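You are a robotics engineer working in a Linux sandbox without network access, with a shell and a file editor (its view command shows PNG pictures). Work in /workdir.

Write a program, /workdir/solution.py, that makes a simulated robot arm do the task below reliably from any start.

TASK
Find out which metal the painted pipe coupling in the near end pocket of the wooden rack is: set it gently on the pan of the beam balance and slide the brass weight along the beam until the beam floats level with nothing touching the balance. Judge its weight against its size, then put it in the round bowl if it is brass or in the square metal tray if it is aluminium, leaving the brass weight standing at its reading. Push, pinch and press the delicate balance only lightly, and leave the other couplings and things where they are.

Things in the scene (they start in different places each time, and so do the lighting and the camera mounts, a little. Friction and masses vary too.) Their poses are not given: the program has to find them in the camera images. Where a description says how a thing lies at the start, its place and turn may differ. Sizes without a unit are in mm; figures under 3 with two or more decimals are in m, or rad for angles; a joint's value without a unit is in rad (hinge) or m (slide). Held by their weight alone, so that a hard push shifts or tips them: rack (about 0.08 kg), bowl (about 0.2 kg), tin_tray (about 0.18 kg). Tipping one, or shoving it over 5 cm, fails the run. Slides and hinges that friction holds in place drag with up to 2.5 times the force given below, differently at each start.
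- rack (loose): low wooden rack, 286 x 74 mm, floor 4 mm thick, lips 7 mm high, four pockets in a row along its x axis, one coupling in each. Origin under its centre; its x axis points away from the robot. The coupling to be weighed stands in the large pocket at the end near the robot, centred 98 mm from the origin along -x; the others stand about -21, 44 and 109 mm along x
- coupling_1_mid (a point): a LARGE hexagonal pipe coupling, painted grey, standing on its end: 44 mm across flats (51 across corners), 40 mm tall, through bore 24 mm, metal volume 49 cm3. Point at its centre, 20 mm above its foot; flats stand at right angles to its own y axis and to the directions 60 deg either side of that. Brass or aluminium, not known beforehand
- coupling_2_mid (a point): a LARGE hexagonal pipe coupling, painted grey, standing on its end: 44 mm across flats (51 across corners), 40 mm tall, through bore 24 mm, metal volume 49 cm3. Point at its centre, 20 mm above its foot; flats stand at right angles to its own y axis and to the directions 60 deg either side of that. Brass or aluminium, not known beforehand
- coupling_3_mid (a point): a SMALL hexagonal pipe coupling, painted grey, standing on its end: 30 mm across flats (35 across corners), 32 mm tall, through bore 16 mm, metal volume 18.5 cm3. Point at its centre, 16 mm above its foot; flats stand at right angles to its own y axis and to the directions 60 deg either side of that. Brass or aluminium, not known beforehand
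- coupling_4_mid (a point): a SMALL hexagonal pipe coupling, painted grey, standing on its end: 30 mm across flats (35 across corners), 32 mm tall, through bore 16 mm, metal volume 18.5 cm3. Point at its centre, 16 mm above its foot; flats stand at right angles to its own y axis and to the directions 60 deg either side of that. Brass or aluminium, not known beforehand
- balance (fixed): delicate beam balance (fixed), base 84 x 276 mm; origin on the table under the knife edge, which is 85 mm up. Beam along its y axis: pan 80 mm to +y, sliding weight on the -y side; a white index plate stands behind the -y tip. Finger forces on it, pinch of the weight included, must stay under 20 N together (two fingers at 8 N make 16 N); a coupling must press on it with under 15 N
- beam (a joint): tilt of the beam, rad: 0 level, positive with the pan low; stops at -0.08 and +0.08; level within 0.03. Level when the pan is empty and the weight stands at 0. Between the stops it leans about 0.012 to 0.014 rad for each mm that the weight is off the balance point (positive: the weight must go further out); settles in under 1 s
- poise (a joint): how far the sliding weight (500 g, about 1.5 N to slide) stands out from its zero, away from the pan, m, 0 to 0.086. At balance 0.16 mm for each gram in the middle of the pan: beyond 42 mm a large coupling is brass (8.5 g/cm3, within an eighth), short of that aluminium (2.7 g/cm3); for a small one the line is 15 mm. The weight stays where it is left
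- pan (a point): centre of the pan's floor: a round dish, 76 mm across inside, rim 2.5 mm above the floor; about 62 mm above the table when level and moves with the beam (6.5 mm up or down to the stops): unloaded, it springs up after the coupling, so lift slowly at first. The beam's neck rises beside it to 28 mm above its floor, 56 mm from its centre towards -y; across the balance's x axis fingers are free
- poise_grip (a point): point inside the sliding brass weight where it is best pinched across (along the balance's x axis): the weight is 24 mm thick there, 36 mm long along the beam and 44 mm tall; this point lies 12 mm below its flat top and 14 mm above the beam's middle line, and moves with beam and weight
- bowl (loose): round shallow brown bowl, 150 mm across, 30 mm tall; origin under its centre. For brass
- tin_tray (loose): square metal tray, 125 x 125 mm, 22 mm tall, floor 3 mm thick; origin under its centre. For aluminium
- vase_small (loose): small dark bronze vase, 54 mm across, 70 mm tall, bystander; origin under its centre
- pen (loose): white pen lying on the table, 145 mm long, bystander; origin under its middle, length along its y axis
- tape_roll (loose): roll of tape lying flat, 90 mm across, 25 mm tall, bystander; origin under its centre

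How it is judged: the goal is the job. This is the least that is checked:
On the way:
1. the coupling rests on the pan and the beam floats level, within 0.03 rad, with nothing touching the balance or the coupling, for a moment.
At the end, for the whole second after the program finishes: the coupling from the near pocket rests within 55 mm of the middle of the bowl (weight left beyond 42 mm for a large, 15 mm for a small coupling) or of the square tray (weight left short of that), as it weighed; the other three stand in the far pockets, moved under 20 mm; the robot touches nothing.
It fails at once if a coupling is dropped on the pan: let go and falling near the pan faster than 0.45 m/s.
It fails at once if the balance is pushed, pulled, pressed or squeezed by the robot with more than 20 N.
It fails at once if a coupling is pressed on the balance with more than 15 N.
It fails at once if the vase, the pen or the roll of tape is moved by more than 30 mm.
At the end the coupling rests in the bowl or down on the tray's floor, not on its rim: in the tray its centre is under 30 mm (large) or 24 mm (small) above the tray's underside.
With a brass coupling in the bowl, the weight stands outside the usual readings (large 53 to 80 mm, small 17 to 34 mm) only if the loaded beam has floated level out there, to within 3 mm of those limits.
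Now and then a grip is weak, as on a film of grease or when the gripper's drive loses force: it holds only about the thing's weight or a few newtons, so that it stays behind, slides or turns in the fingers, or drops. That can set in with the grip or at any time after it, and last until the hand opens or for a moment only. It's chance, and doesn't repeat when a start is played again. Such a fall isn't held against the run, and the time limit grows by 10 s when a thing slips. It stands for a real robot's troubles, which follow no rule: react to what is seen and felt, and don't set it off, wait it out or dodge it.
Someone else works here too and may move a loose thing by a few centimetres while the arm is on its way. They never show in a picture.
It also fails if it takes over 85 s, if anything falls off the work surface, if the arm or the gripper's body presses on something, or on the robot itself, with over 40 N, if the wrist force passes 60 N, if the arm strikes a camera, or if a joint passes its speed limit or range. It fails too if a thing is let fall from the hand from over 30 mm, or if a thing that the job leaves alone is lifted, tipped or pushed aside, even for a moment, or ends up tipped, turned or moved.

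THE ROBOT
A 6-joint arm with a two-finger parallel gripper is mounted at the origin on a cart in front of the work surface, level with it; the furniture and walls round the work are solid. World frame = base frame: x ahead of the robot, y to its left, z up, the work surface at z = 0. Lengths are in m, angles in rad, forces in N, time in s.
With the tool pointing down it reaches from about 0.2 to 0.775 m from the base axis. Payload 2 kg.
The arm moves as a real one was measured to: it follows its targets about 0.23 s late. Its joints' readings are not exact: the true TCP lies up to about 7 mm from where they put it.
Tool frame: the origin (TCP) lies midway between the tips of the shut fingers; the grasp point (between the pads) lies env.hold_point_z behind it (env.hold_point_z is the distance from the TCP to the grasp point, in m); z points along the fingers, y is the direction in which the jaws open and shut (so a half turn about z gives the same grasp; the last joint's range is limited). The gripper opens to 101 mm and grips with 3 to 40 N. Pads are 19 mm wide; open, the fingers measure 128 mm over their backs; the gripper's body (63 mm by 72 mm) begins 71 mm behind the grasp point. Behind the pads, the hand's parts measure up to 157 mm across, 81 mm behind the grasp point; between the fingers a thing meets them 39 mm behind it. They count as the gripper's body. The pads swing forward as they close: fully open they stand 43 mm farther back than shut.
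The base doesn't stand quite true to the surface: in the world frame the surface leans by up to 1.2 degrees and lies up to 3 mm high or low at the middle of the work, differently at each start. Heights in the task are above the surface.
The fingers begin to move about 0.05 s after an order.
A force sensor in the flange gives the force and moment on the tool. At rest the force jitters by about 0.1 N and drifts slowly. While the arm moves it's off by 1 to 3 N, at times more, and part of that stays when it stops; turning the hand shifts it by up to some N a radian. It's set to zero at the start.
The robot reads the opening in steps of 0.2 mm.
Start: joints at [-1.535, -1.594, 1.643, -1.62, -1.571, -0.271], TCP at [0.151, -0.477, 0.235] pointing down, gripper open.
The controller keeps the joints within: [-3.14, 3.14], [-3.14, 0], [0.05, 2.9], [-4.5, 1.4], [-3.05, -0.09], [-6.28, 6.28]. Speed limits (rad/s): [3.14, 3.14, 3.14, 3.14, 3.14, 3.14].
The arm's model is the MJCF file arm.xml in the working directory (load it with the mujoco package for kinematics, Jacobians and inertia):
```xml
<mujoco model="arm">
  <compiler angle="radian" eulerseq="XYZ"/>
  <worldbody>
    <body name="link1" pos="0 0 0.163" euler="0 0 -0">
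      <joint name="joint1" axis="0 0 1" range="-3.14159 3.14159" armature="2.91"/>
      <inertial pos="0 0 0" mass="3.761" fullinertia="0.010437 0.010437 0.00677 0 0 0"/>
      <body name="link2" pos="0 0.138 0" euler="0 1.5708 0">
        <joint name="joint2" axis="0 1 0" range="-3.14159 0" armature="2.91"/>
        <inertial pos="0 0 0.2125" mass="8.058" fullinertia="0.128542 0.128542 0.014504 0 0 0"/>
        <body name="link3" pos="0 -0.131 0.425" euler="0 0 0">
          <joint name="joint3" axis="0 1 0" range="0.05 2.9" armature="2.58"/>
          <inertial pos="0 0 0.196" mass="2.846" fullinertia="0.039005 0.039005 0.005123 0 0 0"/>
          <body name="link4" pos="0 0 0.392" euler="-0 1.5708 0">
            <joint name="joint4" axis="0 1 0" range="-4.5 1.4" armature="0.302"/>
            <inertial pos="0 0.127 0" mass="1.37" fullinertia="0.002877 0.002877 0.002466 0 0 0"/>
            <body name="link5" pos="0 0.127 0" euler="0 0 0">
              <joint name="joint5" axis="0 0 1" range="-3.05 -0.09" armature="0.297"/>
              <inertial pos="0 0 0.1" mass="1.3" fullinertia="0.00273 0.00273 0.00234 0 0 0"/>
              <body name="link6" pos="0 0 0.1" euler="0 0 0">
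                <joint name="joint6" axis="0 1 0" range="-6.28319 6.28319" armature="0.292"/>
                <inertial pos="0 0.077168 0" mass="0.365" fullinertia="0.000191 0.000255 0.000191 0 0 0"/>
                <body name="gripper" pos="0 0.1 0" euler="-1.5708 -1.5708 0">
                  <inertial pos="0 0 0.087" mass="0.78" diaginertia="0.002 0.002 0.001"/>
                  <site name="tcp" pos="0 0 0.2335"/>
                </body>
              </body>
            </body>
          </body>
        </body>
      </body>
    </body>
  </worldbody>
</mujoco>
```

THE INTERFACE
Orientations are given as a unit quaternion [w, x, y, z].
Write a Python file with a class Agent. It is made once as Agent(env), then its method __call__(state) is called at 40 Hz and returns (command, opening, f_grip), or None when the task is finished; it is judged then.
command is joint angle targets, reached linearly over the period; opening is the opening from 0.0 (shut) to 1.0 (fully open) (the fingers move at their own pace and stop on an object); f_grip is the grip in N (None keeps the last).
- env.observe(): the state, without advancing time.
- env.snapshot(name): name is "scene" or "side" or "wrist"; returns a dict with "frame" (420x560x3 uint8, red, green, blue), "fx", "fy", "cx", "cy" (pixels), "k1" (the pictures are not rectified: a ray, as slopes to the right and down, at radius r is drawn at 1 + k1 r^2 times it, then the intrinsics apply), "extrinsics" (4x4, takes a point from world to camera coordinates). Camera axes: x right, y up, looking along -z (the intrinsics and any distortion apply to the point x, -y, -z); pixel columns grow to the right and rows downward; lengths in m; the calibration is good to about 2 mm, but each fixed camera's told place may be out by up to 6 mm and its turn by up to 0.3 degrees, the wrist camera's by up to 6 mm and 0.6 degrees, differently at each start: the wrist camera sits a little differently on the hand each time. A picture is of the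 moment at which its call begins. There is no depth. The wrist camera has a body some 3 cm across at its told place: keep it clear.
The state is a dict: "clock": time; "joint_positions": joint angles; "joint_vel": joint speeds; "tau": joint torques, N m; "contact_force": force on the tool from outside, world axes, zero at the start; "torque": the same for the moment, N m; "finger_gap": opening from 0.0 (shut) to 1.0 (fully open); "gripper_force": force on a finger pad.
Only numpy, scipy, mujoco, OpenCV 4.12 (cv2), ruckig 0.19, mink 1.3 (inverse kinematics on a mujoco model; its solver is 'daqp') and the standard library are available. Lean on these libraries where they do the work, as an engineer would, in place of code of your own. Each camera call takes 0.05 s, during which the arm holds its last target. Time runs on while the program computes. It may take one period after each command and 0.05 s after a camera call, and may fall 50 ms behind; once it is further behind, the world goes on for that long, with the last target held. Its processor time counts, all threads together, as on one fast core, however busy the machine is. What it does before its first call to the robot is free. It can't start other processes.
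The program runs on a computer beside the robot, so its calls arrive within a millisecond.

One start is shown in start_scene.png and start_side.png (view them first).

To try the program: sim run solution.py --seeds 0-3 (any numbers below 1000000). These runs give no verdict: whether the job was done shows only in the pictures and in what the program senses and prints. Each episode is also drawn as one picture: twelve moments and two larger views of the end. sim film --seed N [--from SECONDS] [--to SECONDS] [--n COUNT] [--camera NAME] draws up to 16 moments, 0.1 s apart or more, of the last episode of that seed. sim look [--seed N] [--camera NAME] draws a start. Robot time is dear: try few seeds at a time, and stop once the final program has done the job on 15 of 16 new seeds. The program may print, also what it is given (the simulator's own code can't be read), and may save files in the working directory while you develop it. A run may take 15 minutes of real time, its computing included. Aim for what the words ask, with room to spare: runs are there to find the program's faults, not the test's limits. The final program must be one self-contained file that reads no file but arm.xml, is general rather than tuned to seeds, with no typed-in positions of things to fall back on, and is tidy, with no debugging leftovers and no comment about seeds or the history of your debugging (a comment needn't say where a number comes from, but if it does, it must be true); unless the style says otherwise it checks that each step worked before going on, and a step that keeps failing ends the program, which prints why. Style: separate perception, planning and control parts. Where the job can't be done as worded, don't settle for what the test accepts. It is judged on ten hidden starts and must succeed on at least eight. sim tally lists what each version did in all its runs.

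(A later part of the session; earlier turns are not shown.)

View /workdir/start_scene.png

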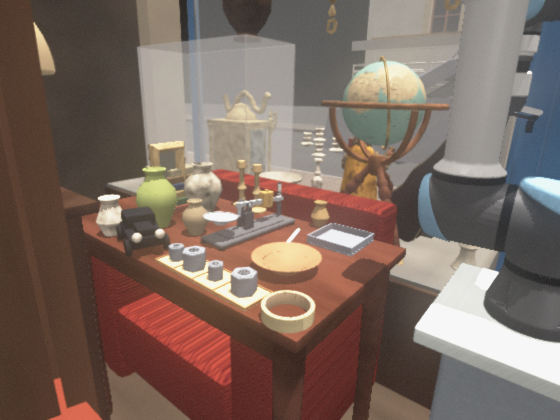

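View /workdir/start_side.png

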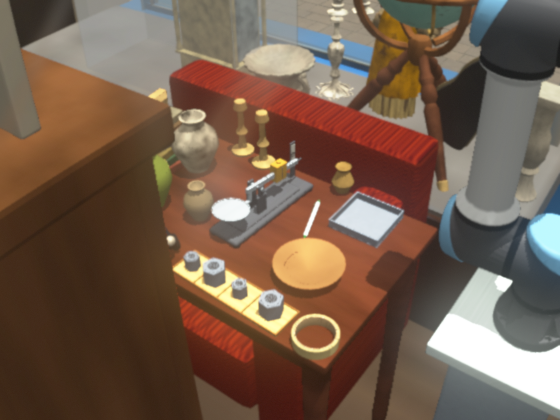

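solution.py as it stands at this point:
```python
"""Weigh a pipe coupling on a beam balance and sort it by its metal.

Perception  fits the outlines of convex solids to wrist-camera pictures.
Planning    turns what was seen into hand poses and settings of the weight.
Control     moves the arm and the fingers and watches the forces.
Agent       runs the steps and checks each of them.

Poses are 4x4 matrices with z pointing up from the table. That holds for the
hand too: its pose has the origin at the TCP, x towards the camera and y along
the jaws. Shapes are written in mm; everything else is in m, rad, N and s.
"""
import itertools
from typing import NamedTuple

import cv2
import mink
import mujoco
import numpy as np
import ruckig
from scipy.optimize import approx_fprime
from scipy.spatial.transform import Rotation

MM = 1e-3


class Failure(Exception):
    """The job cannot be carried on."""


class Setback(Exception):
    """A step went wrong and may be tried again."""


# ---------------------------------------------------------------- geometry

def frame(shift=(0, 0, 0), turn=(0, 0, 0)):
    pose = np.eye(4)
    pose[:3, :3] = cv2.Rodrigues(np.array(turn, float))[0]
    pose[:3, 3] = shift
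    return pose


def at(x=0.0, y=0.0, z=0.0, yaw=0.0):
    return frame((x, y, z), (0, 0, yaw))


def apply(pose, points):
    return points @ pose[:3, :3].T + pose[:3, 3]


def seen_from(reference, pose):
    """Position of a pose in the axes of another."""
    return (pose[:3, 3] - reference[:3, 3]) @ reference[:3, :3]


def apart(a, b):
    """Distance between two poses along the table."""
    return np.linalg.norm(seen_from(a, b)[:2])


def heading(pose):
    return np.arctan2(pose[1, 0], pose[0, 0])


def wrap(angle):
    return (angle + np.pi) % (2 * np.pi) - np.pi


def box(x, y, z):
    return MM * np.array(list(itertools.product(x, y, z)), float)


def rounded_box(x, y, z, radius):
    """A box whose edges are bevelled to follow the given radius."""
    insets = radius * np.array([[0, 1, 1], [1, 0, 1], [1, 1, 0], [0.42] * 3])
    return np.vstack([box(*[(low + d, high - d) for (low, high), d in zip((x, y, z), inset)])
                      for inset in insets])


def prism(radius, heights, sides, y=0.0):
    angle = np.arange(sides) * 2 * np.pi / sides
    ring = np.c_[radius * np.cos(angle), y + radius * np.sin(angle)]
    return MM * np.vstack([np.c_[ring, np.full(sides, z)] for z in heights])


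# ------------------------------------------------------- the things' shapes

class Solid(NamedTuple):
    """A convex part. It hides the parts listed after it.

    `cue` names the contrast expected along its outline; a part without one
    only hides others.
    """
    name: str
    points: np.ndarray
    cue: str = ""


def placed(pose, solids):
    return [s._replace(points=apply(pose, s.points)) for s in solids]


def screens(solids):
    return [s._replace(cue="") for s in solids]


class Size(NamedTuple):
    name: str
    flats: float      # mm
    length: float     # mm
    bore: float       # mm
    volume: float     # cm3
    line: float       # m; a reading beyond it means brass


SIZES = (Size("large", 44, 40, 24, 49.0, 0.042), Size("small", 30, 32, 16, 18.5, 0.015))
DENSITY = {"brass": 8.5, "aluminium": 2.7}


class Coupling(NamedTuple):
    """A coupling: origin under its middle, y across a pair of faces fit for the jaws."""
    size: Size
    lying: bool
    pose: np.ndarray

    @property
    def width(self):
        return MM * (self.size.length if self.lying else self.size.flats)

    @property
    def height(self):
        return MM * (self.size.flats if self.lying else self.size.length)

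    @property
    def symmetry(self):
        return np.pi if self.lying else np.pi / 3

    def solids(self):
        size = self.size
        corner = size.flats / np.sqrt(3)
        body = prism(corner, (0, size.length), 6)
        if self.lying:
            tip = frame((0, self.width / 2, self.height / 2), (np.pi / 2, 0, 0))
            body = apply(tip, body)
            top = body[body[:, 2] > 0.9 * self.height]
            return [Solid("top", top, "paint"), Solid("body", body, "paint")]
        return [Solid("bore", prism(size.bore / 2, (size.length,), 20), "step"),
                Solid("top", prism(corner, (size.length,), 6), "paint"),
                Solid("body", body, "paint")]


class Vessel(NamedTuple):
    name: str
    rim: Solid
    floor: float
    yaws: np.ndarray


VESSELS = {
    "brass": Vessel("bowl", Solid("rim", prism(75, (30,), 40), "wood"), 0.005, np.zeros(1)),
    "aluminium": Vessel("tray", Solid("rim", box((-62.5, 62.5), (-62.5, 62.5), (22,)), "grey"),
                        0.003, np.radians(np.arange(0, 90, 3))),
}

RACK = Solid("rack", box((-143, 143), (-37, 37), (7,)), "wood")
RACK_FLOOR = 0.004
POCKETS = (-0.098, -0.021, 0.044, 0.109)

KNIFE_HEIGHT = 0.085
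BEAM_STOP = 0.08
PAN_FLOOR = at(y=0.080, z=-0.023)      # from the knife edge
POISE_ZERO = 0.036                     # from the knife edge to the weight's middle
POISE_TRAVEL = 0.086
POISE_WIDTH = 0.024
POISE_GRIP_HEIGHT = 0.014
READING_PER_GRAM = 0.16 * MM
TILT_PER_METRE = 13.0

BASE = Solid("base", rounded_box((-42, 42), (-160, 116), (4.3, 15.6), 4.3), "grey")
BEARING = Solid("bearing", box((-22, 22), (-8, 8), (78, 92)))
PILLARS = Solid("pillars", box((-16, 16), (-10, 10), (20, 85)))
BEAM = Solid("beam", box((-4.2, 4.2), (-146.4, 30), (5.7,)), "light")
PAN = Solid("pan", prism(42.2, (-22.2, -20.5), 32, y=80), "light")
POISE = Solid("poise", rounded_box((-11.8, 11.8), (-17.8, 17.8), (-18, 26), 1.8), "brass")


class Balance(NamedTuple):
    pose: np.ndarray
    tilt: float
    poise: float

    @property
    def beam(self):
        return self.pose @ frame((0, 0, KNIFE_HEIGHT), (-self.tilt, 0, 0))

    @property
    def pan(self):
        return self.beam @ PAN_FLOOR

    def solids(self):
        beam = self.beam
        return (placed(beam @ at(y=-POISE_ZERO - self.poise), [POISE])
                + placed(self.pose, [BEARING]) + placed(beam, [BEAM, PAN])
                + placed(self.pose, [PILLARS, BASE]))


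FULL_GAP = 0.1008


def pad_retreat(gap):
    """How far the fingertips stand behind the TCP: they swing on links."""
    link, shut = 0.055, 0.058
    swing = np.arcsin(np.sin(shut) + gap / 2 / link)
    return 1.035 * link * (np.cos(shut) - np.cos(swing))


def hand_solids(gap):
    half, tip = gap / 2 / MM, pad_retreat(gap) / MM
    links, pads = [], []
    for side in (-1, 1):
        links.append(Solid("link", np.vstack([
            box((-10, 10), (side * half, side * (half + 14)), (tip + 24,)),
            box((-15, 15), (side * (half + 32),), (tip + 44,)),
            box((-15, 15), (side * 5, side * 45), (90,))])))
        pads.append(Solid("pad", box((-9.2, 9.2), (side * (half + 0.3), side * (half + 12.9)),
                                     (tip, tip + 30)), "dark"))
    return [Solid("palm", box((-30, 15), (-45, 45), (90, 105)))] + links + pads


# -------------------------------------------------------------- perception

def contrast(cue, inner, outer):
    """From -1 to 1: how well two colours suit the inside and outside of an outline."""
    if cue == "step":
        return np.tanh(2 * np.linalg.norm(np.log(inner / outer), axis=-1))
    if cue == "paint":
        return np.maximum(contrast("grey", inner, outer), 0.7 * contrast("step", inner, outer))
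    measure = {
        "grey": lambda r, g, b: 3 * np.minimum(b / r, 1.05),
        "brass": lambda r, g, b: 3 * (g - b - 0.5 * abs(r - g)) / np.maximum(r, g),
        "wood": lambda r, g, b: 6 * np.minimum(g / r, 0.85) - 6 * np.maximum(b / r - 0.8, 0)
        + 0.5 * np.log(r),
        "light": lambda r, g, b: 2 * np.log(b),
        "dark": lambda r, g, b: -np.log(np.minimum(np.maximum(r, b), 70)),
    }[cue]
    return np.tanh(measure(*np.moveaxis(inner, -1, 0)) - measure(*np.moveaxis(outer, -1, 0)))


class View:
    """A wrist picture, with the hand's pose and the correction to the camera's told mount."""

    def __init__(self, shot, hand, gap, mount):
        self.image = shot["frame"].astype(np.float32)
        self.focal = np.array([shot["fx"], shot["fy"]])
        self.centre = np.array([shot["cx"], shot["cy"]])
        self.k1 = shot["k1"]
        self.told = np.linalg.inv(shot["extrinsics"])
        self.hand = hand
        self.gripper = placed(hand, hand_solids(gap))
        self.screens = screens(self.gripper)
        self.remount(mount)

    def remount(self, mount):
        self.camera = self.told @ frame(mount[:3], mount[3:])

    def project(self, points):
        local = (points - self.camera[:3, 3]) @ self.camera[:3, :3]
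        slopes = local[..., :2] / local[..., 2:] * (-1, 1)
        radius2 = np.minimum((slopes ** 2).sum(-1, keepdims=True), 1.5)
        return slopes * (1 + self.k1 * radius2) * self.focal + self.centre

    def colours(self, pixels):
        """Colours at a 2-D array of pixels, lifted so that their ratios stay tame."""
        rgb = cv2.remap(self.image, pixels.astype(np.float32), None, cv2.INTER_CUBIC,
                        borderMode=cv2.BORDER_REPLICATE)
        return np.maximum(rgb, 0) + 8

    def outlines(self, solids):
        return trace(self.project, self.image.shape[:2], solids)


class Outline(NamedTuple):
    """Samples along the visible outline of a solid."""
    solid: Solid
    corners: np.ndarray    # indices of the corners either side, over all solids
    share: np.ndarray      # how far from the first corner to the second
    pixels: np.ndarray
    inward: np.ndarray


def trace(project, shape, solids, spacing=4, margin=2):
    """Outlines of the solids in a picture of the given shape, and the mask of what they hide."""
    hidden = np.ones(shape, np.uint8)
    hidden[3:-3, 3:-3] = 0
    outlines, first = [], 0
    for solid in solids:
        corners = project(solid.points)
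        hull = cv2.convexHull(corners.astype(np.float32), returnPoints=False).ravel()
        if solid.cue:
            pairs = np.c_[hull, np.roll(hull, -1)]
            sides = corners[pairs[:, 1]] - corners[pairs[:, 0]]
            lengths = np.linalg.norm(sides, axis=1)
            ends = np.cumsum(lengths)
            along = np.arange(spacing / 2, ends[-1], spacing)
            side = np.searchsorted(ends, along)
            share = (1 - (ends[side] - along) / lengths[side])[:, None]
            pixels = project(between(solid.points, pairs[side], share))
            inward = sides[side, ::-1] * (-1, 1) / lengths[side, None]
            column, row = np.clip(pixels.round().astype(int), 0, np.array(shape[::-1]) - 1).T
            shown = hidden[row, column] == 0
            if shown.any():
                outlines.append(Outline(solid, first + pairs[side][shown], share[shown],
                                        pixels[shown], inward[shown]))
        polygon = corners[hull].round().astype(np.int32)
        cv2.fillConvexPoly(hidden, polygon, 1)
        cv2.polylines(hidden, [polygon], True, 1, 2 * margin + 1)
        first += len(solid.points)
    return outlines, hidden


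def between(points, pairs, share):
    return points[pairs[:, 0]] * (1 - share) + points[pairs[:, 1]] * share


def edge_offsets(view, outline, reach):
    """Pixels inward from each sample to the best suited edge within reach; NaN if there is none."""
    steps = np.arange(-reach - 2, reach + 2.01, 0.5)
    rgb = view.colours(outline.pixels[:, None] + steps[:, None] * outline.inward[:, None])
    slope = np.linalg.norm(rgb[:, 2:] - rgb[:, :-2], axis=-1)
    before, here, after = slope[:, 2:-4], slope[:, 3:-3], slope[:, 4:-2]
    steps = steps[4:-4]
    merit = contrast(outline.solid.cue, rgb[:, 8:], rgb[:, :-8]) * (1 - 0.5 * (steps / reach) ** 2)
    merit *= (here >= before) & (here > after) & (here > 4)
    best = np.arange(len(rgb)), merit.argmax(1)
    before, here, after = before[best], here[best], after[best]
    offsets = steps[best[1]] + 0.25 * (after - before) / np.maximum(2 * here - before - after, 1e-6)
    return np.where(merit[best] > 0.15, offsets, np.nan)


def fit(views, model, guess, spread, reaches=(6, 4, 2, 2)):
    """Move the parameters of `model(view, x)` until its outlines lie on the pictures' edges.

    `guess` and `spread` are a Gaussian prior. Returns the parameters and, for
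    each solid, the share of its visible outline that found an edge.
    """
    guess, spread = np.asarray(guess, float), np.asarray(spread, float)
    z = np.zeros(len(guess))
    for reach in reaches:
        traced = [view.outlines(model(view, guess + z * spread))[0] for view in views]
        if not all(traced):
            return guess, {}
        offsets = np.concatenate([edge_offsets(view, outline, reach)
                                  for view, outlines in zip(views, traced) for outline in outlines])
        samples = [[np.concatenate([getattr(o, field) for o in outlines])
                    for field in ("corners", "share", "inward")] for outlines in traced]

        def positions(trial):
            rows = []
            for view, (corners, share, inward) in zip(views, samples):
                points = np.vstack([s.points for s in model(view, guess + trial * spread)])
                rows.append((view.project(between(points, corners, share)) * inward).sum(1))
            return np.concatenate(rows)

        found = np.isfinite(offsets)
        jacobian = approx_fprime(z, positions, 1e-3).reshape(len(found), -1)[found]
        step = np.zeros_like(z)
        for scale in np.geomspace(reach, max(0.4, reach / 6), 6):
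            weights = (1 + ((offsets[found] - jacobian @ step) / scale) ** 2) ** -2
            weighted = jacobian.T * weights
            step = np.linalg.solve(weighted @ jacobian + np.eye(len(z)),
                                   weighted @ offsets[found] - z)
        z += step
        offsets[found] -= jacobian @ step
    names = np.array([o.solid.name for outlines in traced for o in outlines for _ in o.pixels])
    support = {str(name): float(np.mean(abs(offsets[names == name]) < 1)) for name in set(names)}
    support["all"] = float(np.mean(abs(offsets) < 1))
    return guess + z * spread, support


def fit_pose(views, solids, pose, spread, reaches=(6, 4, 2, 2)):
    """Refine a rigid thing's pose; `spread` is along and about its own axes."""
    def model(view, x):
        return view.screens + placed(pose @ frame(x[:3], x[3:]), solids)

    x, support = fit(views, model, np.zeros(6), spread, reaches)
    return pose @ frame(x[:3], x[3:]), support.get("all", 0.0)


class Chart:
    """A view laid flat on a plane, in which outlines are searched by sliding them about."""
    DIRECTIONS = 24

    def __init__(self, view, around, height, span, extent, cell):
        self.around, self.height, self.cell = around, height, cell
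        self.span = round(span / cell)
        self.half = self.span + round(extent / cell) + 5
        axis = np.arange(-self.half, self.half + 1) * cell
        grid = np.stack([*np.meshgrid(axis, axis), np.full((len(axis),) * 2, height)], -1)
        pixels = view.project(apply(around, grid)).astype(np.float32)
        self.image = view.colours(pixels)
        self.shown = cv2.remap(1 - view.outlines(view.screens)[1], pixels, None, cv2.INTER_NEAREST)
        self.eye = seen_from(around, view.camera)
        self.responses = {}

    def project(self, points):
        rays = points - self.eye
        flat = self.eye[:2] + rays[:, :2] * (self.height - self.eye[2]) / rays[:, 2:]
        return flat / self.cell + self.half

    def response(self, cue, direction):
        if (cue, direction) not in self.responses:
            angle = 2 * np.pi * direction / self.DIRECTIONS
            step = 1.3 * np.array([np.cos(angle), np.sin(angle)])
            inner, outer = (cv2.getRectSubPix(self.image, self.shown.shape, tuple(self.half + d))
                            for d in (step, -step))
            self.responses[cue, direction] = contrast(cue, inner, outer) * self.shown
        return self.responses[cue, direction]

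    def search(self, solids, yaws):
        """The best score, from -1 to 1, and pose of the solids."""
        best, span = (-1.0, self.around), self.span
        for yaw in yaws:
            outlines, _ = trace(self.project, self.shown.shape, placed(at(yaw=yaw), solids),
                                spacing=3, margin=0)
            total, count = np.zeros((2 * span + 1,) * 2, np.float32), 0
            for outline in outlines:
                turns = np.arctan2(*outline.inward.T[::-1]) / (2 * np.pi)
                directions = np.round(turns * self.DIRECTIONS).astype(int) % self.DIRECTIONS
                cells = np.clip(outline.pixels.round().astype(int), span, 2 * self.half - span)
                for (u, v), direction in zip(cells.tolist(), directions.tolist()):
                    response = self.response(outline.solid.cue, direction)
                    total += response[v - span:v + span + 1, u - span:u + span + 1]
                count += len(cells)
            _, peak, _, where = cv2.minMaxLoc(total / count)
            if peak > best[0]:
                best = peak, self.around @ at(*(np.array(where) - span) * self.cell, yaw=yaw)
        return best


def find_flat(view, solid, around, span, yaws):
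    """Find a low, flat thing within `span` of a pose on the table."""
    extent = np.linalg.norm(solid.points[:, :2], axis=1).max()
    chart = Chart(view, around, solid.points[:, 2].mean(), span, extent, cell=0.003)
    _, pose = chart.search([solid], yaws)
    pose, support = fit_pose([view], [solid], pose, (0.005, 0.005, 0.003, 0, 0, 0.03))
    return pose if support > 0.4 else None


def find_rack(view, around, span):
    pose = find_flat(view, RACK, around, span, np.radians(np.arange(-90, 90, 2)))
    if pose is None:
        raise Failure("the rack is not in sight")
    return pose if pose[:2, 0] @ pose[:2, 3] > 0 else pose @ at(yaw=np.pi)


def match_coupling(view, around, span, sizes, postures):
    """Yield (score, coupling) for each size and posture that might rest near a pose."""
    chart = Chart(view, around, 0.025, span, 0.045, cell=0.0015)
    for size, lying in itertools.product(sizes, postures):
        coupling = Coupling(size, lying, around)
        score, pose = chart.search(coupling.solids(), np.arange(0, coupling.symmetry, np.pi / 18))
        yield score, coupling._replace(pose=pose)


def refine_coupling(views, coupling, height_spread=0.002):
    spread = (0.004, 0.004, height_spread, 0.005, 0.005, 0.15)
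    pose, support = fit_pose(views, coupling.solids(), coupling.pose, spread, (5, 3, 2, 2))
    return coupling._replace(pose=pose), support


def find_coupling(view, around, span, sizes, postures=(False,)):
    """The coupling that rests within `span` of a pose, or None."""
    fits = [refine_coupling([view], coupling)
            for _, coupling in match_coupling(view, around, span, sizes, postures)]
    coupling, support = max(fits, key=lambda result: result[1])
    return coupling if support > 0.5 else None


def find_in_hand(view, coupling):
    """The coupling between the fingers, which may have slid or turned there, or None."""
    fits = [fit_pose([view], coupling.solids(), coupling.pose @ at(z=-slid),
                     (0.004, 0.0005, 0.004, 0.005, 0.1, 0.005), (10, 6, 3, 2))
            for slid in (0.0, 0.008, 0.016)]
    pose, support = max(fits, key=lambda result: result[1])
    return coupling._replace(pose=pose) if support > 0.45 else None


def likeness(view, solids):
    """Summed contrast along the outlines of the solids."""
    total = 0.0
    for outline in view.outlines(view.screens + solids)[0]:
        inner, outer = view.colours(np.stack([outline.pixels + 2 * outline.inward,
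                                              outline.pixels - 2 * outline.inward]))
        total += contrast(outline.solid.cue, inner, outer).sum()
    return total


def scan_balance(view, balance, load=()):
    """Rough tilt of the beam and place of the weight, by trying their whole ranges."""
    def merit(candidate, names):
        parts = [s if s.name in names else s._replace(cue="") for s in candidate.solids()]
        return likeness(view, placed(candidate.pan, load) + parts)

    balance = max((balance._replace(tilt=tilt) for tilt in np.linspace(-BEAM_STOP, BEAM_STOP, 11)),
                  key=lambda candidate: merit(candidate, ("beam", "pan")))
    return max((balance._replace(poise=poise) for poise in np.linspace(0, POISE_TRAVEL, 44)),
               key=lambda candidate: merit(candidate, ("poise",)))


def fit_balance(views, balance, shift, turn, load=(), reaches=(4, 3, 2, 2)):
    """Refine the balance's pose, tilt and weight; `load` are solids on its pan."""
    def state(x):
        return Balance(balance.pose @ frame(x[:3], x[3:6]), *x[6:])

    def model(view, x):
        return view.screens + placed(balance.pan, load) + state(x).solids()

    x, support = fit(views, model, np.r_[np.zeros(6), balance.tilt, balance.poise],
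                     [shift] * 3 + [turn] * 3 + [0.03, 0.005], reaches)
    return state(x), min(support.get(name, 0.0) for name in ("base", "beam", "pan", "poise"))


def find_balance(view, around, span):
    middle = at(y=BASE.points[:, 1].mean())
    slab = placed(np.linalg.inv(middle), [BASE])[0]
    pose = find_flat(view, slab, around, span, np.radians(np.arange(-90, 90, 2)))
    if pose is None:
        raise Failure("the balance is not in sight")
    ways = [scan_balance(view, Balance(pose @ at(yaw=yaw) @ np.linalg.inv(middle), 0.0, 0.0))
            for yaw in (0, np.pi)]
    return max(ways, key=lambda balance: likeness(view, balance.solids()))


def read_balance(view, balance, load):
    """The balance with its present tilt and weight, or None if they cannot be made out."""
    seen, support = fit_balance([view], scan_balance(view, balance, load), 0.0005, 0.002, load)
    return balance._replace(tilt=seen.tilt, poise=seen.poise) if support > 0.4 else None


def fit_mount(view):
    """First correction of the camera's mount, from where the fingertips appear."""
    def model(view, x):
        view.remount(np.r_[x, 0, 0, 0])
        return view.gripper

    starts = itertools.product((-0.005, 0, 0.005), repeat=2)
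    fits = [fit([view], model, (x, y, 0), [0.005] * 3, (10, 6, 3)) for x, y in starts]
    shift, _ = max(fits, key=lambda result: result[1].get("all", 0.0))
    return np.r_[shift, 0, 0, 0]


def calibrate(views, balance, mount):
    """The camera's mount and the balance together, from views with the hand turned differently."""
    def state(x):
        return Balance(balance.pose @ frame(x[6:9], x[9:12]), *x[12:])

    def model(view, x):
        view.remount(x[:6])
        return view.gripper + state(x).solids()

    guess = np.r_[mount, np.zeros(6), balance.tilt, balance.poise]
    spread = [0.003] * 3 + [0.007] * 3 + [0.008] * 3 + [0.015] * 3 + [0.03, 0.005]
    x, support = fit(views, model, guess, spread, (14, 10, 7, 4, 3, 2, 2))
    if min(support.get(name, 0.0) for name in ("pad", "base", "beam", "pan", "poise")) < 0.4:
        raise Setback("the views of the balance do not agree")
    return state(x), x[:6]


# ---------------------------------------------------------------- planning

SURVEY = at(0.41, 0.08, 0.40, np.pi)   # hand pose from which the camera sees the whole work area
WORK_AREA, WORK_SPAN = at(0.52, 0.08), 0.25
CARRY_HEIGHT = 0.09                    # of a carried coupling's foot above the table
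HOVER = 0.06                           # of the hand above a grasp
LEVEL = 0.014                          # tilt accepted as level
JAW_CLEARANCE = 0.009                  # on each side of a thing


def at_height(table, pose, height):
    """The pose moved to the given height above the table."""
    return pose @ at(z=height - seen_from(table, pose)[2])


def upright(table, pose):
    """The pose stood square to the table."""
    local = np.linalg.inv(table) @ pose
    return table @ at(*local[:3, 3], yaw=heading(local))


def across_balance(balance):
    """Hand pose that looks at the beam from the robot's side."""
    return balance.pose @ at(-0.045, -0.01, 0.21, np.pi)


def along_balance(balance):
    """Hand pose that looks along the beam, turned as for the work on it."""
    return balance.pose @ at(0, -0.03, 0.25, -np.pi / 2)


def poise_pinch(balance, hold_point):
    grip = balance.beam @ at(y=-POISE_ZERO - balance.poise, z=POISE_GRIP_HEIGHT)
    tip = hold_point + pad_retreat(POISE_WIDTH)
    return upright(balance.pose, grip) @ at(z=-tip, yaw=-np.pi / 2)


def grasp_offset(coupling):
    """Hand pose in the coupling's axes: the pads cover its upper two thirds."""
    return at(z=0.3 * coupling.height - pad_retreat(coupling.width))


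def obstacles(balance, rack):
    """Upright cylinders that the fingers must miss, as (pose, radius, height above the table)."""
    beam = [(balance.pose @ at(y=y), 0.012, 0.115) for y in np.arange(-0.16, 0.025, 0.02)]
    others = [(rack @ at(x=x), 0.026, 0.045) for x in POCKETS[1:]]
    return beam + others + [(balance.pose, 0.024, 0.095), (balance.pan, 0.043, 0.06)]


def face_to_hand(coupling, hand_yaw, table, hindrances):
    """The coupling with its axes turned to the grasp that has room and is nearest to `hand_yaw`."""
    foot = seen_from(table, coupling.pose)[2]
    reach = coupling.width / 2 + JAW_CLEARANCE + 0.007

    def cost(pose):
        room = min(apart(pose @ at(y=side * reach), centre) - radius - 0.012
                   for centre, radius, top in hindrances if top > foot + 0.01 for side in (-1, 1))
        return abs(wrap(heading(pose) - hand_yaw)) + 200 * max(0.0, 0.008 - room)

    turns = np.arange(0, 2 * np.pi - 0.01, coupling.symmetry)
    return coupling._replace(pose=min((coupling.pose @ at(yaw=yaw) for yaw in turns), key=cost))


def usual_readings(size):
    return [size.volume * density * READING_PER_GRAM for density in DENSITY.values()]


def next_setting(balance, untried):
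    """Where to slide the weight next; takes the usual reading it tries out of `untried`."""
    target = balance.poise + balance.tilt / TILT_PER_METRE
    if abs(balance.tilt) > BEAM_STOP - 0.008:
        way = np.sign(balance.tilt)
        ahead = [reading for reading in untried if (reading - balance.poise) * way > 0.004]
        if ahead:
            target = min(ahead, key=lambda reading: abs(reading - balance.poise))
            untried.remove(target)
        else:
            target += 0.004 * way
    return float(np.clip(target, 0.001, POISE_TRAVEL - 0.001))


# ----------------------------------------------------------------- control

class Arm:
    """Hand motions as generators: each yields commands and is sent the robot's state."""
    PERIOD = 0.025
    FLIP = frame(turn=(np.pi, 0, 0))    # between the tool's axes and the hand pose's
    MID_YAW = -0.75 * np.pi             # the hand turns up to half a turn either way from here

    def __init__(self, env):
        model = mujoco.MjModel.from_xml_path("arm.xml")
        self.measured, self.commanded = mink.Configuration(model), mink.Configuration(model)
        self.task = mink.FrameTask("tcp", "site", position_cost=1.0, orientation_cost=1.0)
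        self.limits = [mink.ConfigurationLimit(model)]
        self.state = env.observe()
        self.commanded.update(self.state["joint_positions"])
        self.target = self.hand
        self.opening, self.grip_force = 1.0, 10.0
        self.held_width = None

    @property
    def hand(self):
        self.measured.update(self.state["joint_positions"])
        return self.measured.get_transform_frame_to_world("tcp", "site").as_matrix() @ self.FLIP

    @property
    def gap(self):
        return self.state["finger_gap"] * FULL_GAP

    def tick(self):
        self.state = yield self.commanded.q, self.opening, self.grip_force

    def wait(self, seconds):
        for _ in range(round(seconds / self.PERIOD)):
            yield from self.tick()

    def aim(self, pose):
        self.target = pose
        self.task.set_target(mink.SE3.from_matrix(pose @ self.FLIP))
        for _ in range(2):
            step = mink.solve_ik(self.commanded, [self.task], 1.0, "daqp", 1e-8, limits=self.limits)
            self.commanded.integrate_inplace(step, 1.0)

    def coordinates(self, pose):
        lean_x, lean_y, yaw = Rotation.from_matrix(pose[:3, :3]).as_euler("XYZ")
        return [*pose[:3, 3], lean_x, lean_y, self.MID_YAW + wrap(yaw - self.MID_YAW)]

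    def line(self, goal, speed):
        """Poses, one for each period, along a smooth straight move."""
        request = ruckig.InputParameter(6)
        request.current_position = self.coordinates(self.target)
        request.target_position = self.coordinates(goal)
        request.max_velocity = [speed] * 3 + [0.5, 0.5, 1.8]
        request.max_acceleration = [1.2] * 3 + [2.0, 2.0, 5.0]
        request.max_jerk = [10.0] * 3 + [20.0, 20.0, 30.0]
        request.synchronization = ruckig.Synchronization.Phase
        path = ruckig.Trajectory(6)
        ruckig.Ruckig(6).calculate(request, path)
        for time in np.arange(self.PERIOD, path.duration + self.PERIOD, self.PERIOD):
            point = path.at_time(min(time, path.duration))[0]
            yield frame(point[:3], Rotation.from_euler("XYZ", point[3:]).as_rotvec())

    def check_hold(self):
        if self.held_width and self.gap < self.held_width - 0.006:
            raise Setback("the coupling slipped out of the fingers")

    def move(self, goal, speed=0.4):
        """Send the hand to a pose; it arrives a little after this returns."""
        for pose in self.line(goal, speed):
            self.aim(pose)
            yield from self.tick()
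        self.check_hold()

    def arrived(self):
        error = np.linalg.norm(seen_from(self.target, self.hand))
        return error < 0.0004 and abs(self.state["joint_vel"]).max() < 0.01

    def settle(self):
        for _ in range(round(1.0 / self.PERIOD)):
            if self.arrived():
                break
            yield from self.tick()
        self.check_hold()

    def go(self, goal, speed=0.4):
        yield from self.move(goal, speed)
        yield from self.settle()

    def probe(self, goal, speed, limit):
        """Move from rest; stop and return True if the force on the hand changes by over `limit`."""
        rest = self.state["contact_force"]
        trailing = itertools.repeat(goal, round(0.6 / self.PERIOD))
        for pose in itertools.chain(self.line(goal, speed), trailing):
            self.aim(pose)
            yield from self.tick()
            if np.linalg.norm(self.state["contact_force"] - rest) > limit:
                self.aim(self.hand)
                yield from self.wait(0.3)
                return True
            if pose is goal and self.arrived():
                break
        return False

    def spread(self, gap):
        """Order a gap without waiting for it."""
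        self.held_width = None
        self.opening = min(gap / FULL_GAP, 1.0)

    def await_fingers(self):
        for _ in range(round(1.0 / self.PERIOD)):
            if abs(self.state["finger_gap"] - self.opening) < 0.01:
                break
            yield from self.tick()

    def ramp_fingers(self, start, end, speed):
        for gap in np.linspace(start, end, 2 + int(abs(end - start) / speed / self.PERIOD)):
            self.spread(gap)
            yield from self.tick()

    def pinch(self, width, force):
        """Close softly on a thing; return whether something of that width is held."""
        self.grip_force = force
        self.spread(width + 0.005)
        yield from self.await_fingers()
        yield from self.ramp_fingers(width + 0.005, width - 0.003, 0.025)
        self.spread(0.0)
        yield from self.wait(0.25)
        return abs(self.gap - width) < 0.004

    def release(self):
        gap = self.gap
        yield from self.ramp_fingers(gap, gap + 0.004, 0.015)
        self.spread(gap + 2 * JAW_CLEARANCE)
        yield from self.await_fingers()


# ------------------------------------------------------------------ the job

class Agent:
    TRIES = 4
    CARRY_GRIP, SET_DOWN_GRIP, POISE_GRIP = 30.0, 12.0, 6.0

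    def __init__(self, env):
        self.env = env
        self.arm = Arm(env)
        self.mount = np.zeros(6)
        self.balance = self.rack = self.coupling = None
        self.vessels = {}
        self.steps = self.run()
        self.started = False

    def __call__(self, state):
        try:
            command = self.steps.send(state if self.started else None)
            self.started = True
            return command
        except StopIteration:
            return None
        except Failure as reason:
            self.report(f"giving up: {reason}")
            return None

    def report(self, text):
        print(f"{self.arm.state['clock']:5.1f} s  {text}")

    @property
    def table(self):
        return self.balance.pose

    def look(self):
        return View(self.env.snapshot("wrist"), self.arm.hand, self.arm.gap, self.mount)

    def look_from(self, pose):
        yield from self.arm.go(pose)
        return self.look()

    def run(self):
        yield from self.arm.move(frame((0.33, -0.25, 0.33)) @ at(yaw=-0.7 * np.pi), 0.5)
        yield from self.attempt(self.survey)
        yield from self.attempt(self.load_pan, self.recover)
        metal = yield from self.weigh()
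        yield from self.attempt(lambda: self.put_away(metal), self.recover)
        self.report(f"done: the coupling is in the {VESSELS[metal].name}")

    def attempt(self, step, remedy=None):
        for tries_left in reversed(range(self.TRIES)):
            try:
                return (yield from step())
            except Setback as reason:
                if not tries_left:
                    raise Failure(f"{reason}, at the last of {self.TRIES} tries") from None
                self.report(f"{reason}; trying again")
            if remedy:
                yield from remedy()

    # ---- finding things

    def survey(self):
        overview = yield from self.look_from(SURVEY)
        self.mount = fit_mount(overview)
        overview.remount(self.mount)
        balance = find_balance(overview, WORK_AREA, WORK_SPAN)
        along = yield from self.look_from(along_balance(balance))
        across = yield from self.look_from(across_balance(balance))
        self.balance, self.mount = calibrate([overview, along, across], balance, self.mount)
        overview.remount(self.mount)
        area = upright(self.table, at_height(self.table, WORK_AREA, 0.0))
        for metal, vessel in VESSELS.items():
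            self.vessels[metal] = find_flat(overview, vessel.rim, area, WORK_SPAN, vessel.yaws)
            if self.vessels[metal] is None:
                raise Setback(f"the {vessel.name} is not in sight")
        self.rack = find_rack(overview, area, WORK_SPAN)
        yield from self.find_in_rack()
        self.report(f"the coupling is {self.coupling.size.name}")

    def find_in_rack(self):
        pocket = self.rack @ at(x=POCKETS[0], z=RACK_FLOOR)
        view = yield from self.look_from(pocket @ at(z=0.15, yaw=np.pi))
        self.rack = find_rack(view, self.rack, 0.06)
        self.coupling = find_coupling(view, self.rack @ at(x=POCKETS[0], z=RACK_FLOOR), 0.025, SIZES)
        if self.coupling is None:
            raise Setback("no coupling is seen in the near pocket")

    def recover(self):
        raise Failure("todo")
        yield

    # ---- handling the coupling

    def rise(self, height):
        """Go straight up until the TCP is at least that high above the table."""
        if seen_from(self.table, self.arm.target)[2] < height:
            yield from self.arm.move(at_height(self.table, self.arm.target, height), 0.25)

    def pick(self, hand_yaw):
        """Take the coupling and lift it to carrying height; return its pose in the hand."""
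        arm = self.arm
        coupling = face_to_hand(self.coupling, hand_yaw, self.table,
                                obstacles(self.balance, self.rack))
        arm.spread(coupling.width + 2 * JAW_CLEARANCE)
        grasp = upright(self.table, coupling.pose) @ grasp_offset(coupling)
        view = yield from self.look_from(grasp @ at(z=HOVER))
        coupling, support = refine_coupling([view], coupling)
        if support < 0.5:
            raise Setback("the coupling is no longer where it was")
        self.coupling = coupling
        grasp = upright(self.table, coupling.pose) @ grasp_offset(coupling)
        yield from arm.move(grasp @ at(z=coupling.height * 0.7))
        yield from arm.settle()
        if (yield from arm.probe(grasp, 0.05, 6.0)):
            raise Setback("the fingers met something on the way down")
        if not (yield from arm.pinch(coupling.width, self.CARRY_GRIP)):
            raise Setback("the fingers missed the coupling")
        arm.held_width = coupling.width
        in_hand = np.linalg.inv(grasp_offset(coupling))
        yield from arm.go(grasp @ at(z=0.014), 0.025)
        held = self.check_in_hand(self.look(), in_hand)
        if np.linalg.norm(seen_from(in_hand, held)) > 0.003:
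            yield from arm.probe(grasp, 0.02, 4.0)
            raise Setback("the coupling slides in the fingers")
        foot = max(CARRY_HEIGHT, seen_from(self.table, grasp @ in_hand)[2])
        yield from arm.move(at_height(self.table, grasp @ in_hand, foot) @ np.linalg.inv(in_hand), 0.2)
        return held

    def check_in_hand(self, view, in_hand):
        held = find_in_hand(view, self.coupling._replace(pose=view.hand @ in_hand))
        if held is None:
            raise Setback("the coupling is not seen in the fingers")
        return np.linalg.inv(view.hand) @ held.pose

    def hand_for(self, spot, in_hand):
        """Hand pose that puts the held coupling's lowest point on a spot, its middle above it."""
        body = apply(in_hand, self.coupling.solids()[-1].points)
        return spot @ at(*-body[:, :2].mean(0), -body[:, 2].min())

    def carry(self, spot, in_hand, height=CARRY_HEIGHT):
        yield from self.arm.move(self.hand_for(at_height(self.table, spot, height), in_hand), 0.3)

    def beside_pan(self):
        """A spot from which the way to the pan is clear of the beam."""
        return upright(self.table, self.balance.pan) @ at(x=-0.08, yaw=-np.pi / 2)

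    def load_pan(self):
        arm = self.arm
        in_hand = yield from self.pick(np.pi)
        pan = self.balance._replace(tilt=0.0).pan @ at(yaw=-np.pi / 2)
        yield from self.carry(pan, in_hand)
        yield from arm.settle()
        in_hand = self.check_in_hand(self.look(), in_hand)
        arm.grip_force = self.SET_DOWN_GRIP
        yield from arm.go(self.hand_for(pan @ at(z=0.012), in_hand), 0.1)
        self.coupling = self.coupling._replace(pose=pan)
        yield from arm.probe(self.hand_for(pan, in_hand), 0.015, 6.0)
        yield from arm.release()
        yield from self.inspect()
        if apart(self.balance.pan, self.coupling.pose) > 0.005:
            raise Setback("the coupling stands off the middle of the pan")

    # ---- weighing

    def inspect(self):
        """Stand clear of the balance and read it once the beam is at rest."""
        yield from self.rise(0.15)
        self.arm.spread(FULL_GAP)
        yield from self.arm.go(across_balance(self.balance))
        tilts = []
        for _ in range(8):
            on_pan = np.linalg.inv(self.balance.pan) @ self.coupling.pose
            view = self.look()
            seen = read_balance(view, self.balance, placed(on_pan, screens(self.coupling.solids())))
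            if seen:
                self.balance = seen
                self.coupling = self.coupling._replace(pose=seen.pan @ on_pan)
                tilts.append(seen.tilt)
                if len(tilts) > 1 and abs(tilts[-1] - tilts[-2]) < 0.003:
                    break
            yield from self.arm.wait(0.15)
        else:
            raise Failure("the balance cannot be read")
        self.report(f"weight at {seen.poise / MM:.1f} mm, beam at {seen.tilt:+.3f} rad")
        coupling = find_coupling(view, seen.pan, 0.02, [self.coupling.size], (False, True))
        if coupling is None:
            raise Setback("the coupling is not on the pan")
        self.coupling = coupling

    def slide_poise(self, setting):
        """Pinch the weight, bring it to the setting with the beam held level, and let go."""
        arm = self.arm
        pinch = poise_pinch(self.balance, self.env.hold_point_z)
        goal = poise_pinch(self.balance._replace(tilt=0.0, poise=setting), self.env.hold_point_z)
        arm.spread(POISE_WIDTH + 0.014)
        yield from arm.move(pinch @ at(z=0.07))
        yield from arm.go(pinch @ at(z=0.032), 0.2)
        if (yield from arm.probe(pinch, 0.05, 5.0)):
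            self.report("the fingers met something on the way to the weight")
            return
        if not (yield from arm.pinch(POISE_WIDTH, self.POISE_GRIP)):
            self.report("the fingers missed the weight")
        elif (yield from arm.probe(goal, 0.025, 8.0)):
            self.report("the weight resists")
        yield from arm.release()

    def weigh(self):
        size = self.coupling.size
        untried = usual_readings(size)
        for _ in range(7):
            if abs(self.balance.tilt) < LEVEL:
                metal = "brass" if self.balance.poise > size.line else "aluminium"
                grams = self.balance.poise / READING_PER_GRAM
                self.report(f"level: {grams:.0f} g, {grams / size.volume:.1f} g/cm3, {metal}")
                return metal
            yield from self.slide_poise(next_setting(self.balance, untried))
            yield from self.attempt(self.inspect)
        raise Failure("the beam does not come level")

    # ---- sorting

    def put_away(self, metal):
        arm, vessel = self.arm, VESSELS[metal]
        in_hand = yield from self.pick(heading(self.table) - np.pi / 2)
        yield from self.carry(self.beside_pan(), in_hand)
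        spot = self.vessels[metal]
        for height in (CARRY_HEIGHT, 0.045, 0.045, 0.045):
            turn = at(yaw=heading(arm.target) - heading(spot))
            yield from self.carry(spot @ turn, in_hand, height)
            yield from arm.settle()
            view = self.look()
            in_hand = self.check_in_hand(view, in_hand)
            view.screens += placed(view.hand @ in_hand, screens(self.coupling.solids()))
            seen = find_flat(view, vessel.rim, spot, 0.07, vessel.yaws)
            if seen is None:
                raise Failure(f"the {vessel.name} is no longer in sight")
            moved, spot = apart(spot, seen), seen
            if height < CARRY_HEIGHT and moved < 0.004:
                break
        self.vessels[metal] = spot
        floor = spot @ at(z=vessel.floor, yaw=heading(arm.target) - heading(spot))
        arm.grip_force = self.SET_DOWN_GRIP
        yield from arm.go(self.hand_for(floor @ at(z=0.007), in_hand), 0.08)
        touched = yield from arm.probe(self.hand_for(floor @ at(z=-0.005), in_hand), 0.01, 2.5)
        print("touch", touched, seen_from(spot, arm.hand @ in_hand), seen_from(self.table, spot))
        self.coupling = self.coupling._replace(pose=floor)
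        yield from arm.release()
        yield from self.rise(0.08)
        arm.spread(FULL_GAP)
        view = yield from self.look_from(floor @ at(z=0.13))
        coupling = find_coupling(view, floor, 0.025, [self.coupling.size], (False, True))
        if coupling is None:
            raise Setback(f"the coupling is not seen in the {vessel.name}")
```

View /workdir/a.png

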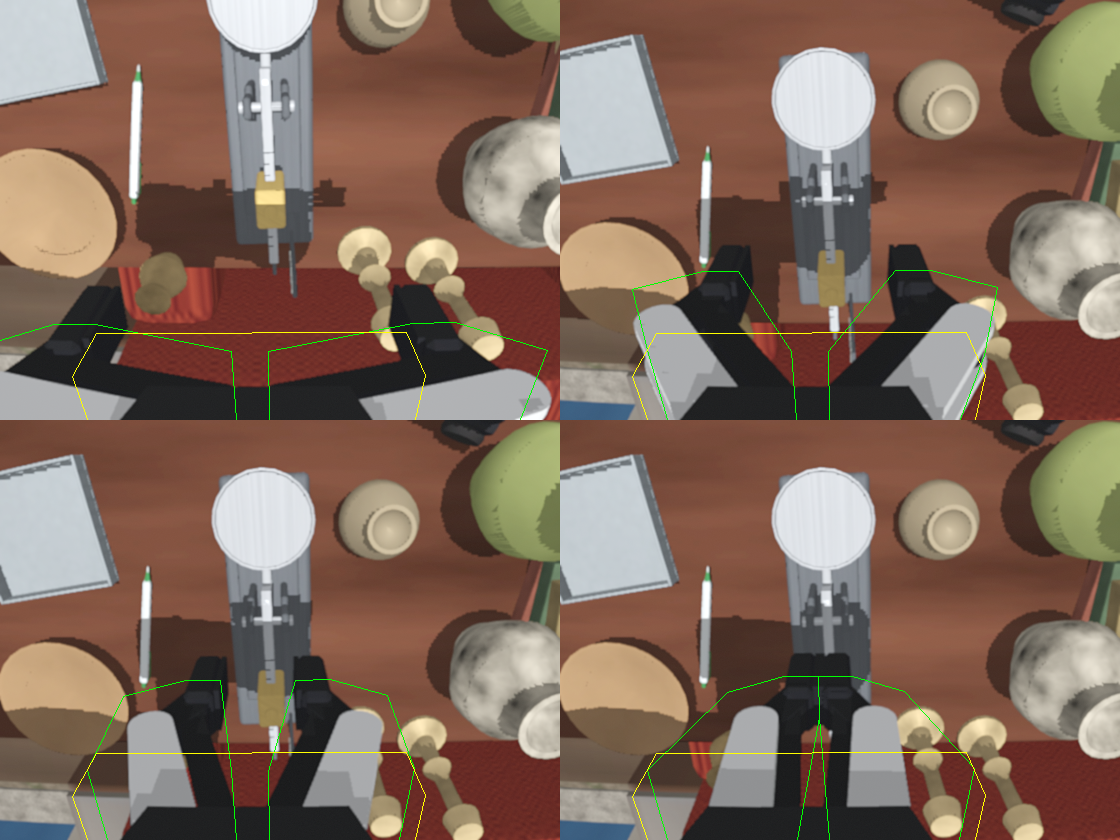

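```bash
cd /workdir; python - <<'E'
s=open('solution.py').read()
a=s.index('def find_balance'); b=s.index('def read_balance')
s=s[:a]+'''def find_balance(view, around, span):
    """The base gives the balance's line; the pan and beam give its way round and place on it."""
    slab = placed(at(y=-BASE.points[:, 1].mean()), [BASE])[0]
    pose = find_flat(view, slab, around, span, np.radians(np.arange(-90, 90, 2)))
    if pose is None:
        raise Setback("the balance is not in sight")
    candidates = [Balance(pose @ at(yaw=yaw) @ at(y=y), 0.0, POISE_TRAVEL / 2)
                  for yaw in (0, np.pi) for y in np.arange(-0.04, 0.085, 0.003)]
    return scan_balance(view, max(candidates, key=lambda c: likeness(view, c.solids())))


'''+s[b:]
open('solution.py','w').write(s)
E
cd dev; python t1.py
```

View /workdir/a.png

```text
[-0.0012  0.0048 -0.0008  0.      0.      0.    ] 0.03764796257019043
Balance(pose=array([[ 0.9993, -0.0365,  0.    ,  0.6554],
       [ 0.0365,  0.9993,  0.    ,  0.0444],
       [ 0.    ,  0.    ,  1.    ,  0.0048],
       [ 0.    ,  0.    ,  0.    ,  1.    ]]), tilt=np.float64(-0.08), poise=np.float64(0.046)) 0.21857953071594238
Balance(pose=array([[ 0.9994, -0.0335, -0.0081,  0.6511],
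       [ 0.0335,  0.9994, -0.0069,  0.0422],
       [ 0.0083,  0.0066,  0.9999,  0.0077],
       [ 0.    ,  0.    ,  0.    ,  1.    ]]), tilt=np.float64(-0.07968379612485126), poise=np.float64(0.043186633714695846)) [-0.0022  0.0044 -0.0009  0.0003 -0.0067 -0.0065] 0.09638643264770508
[[ 1.      0.001  -0.0081  0.4177]
 [-0.0011  1.     -0.0069 -0.0786]
 [ 0.0081  0.0069  0.9999  0.0076]
 [ 0.      0.      0.      1.    ]] 0.030958175659179688
[[ 0.9891 -0.147  -0.0081  0.4312]
 [ 0.1469  0.9891 -0.0069  0.1074]
 [ 0.009   0.0056  0.9999  0.0103]
 [ 0.      0.      0.      1.    ]] 0.041570186614990234
[[ 0.9997  0.024  -0.0081  0.5588]
 [-0.0241  0.9997 -0.0069  0.26  ]
 [ 0.008   0.0071  0.9999  0.0106]
 [ 0.      0.      0.      1.    ]] 0.11519026756286621
Coupling(size=Size(name='large', flats=44, length=40, bore=24, volume=49.0, line=0.042), lying=False, pose=array([[ 0.8952, -0.4456, -0.0084,  0.4604],
       [ 0.4455,  0.8952, -0.0074,  0.2656],
       [ 0.0108,  0.0028,  0.9999,  0.0131],
       [ 0.    ,  0.    ,  0.    ,  1.    ]])) 0.03742694854736328
[0.4588 0.2661 0.0106] 0.6324786324786325
[0.4603 0.2682 0.0096] 1.0
(np.float64(-0.08253613794341781), np.float64(0.0429408377313272)) 0.04680824279785156
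(np.float64(-0.07729102951139702), np.float64(0.043043599785063724)) 0.04677295684814453
(np.float64(-0.07934241952534521), np.float64(0.043062977724105486)) 0.04588818550109863
```

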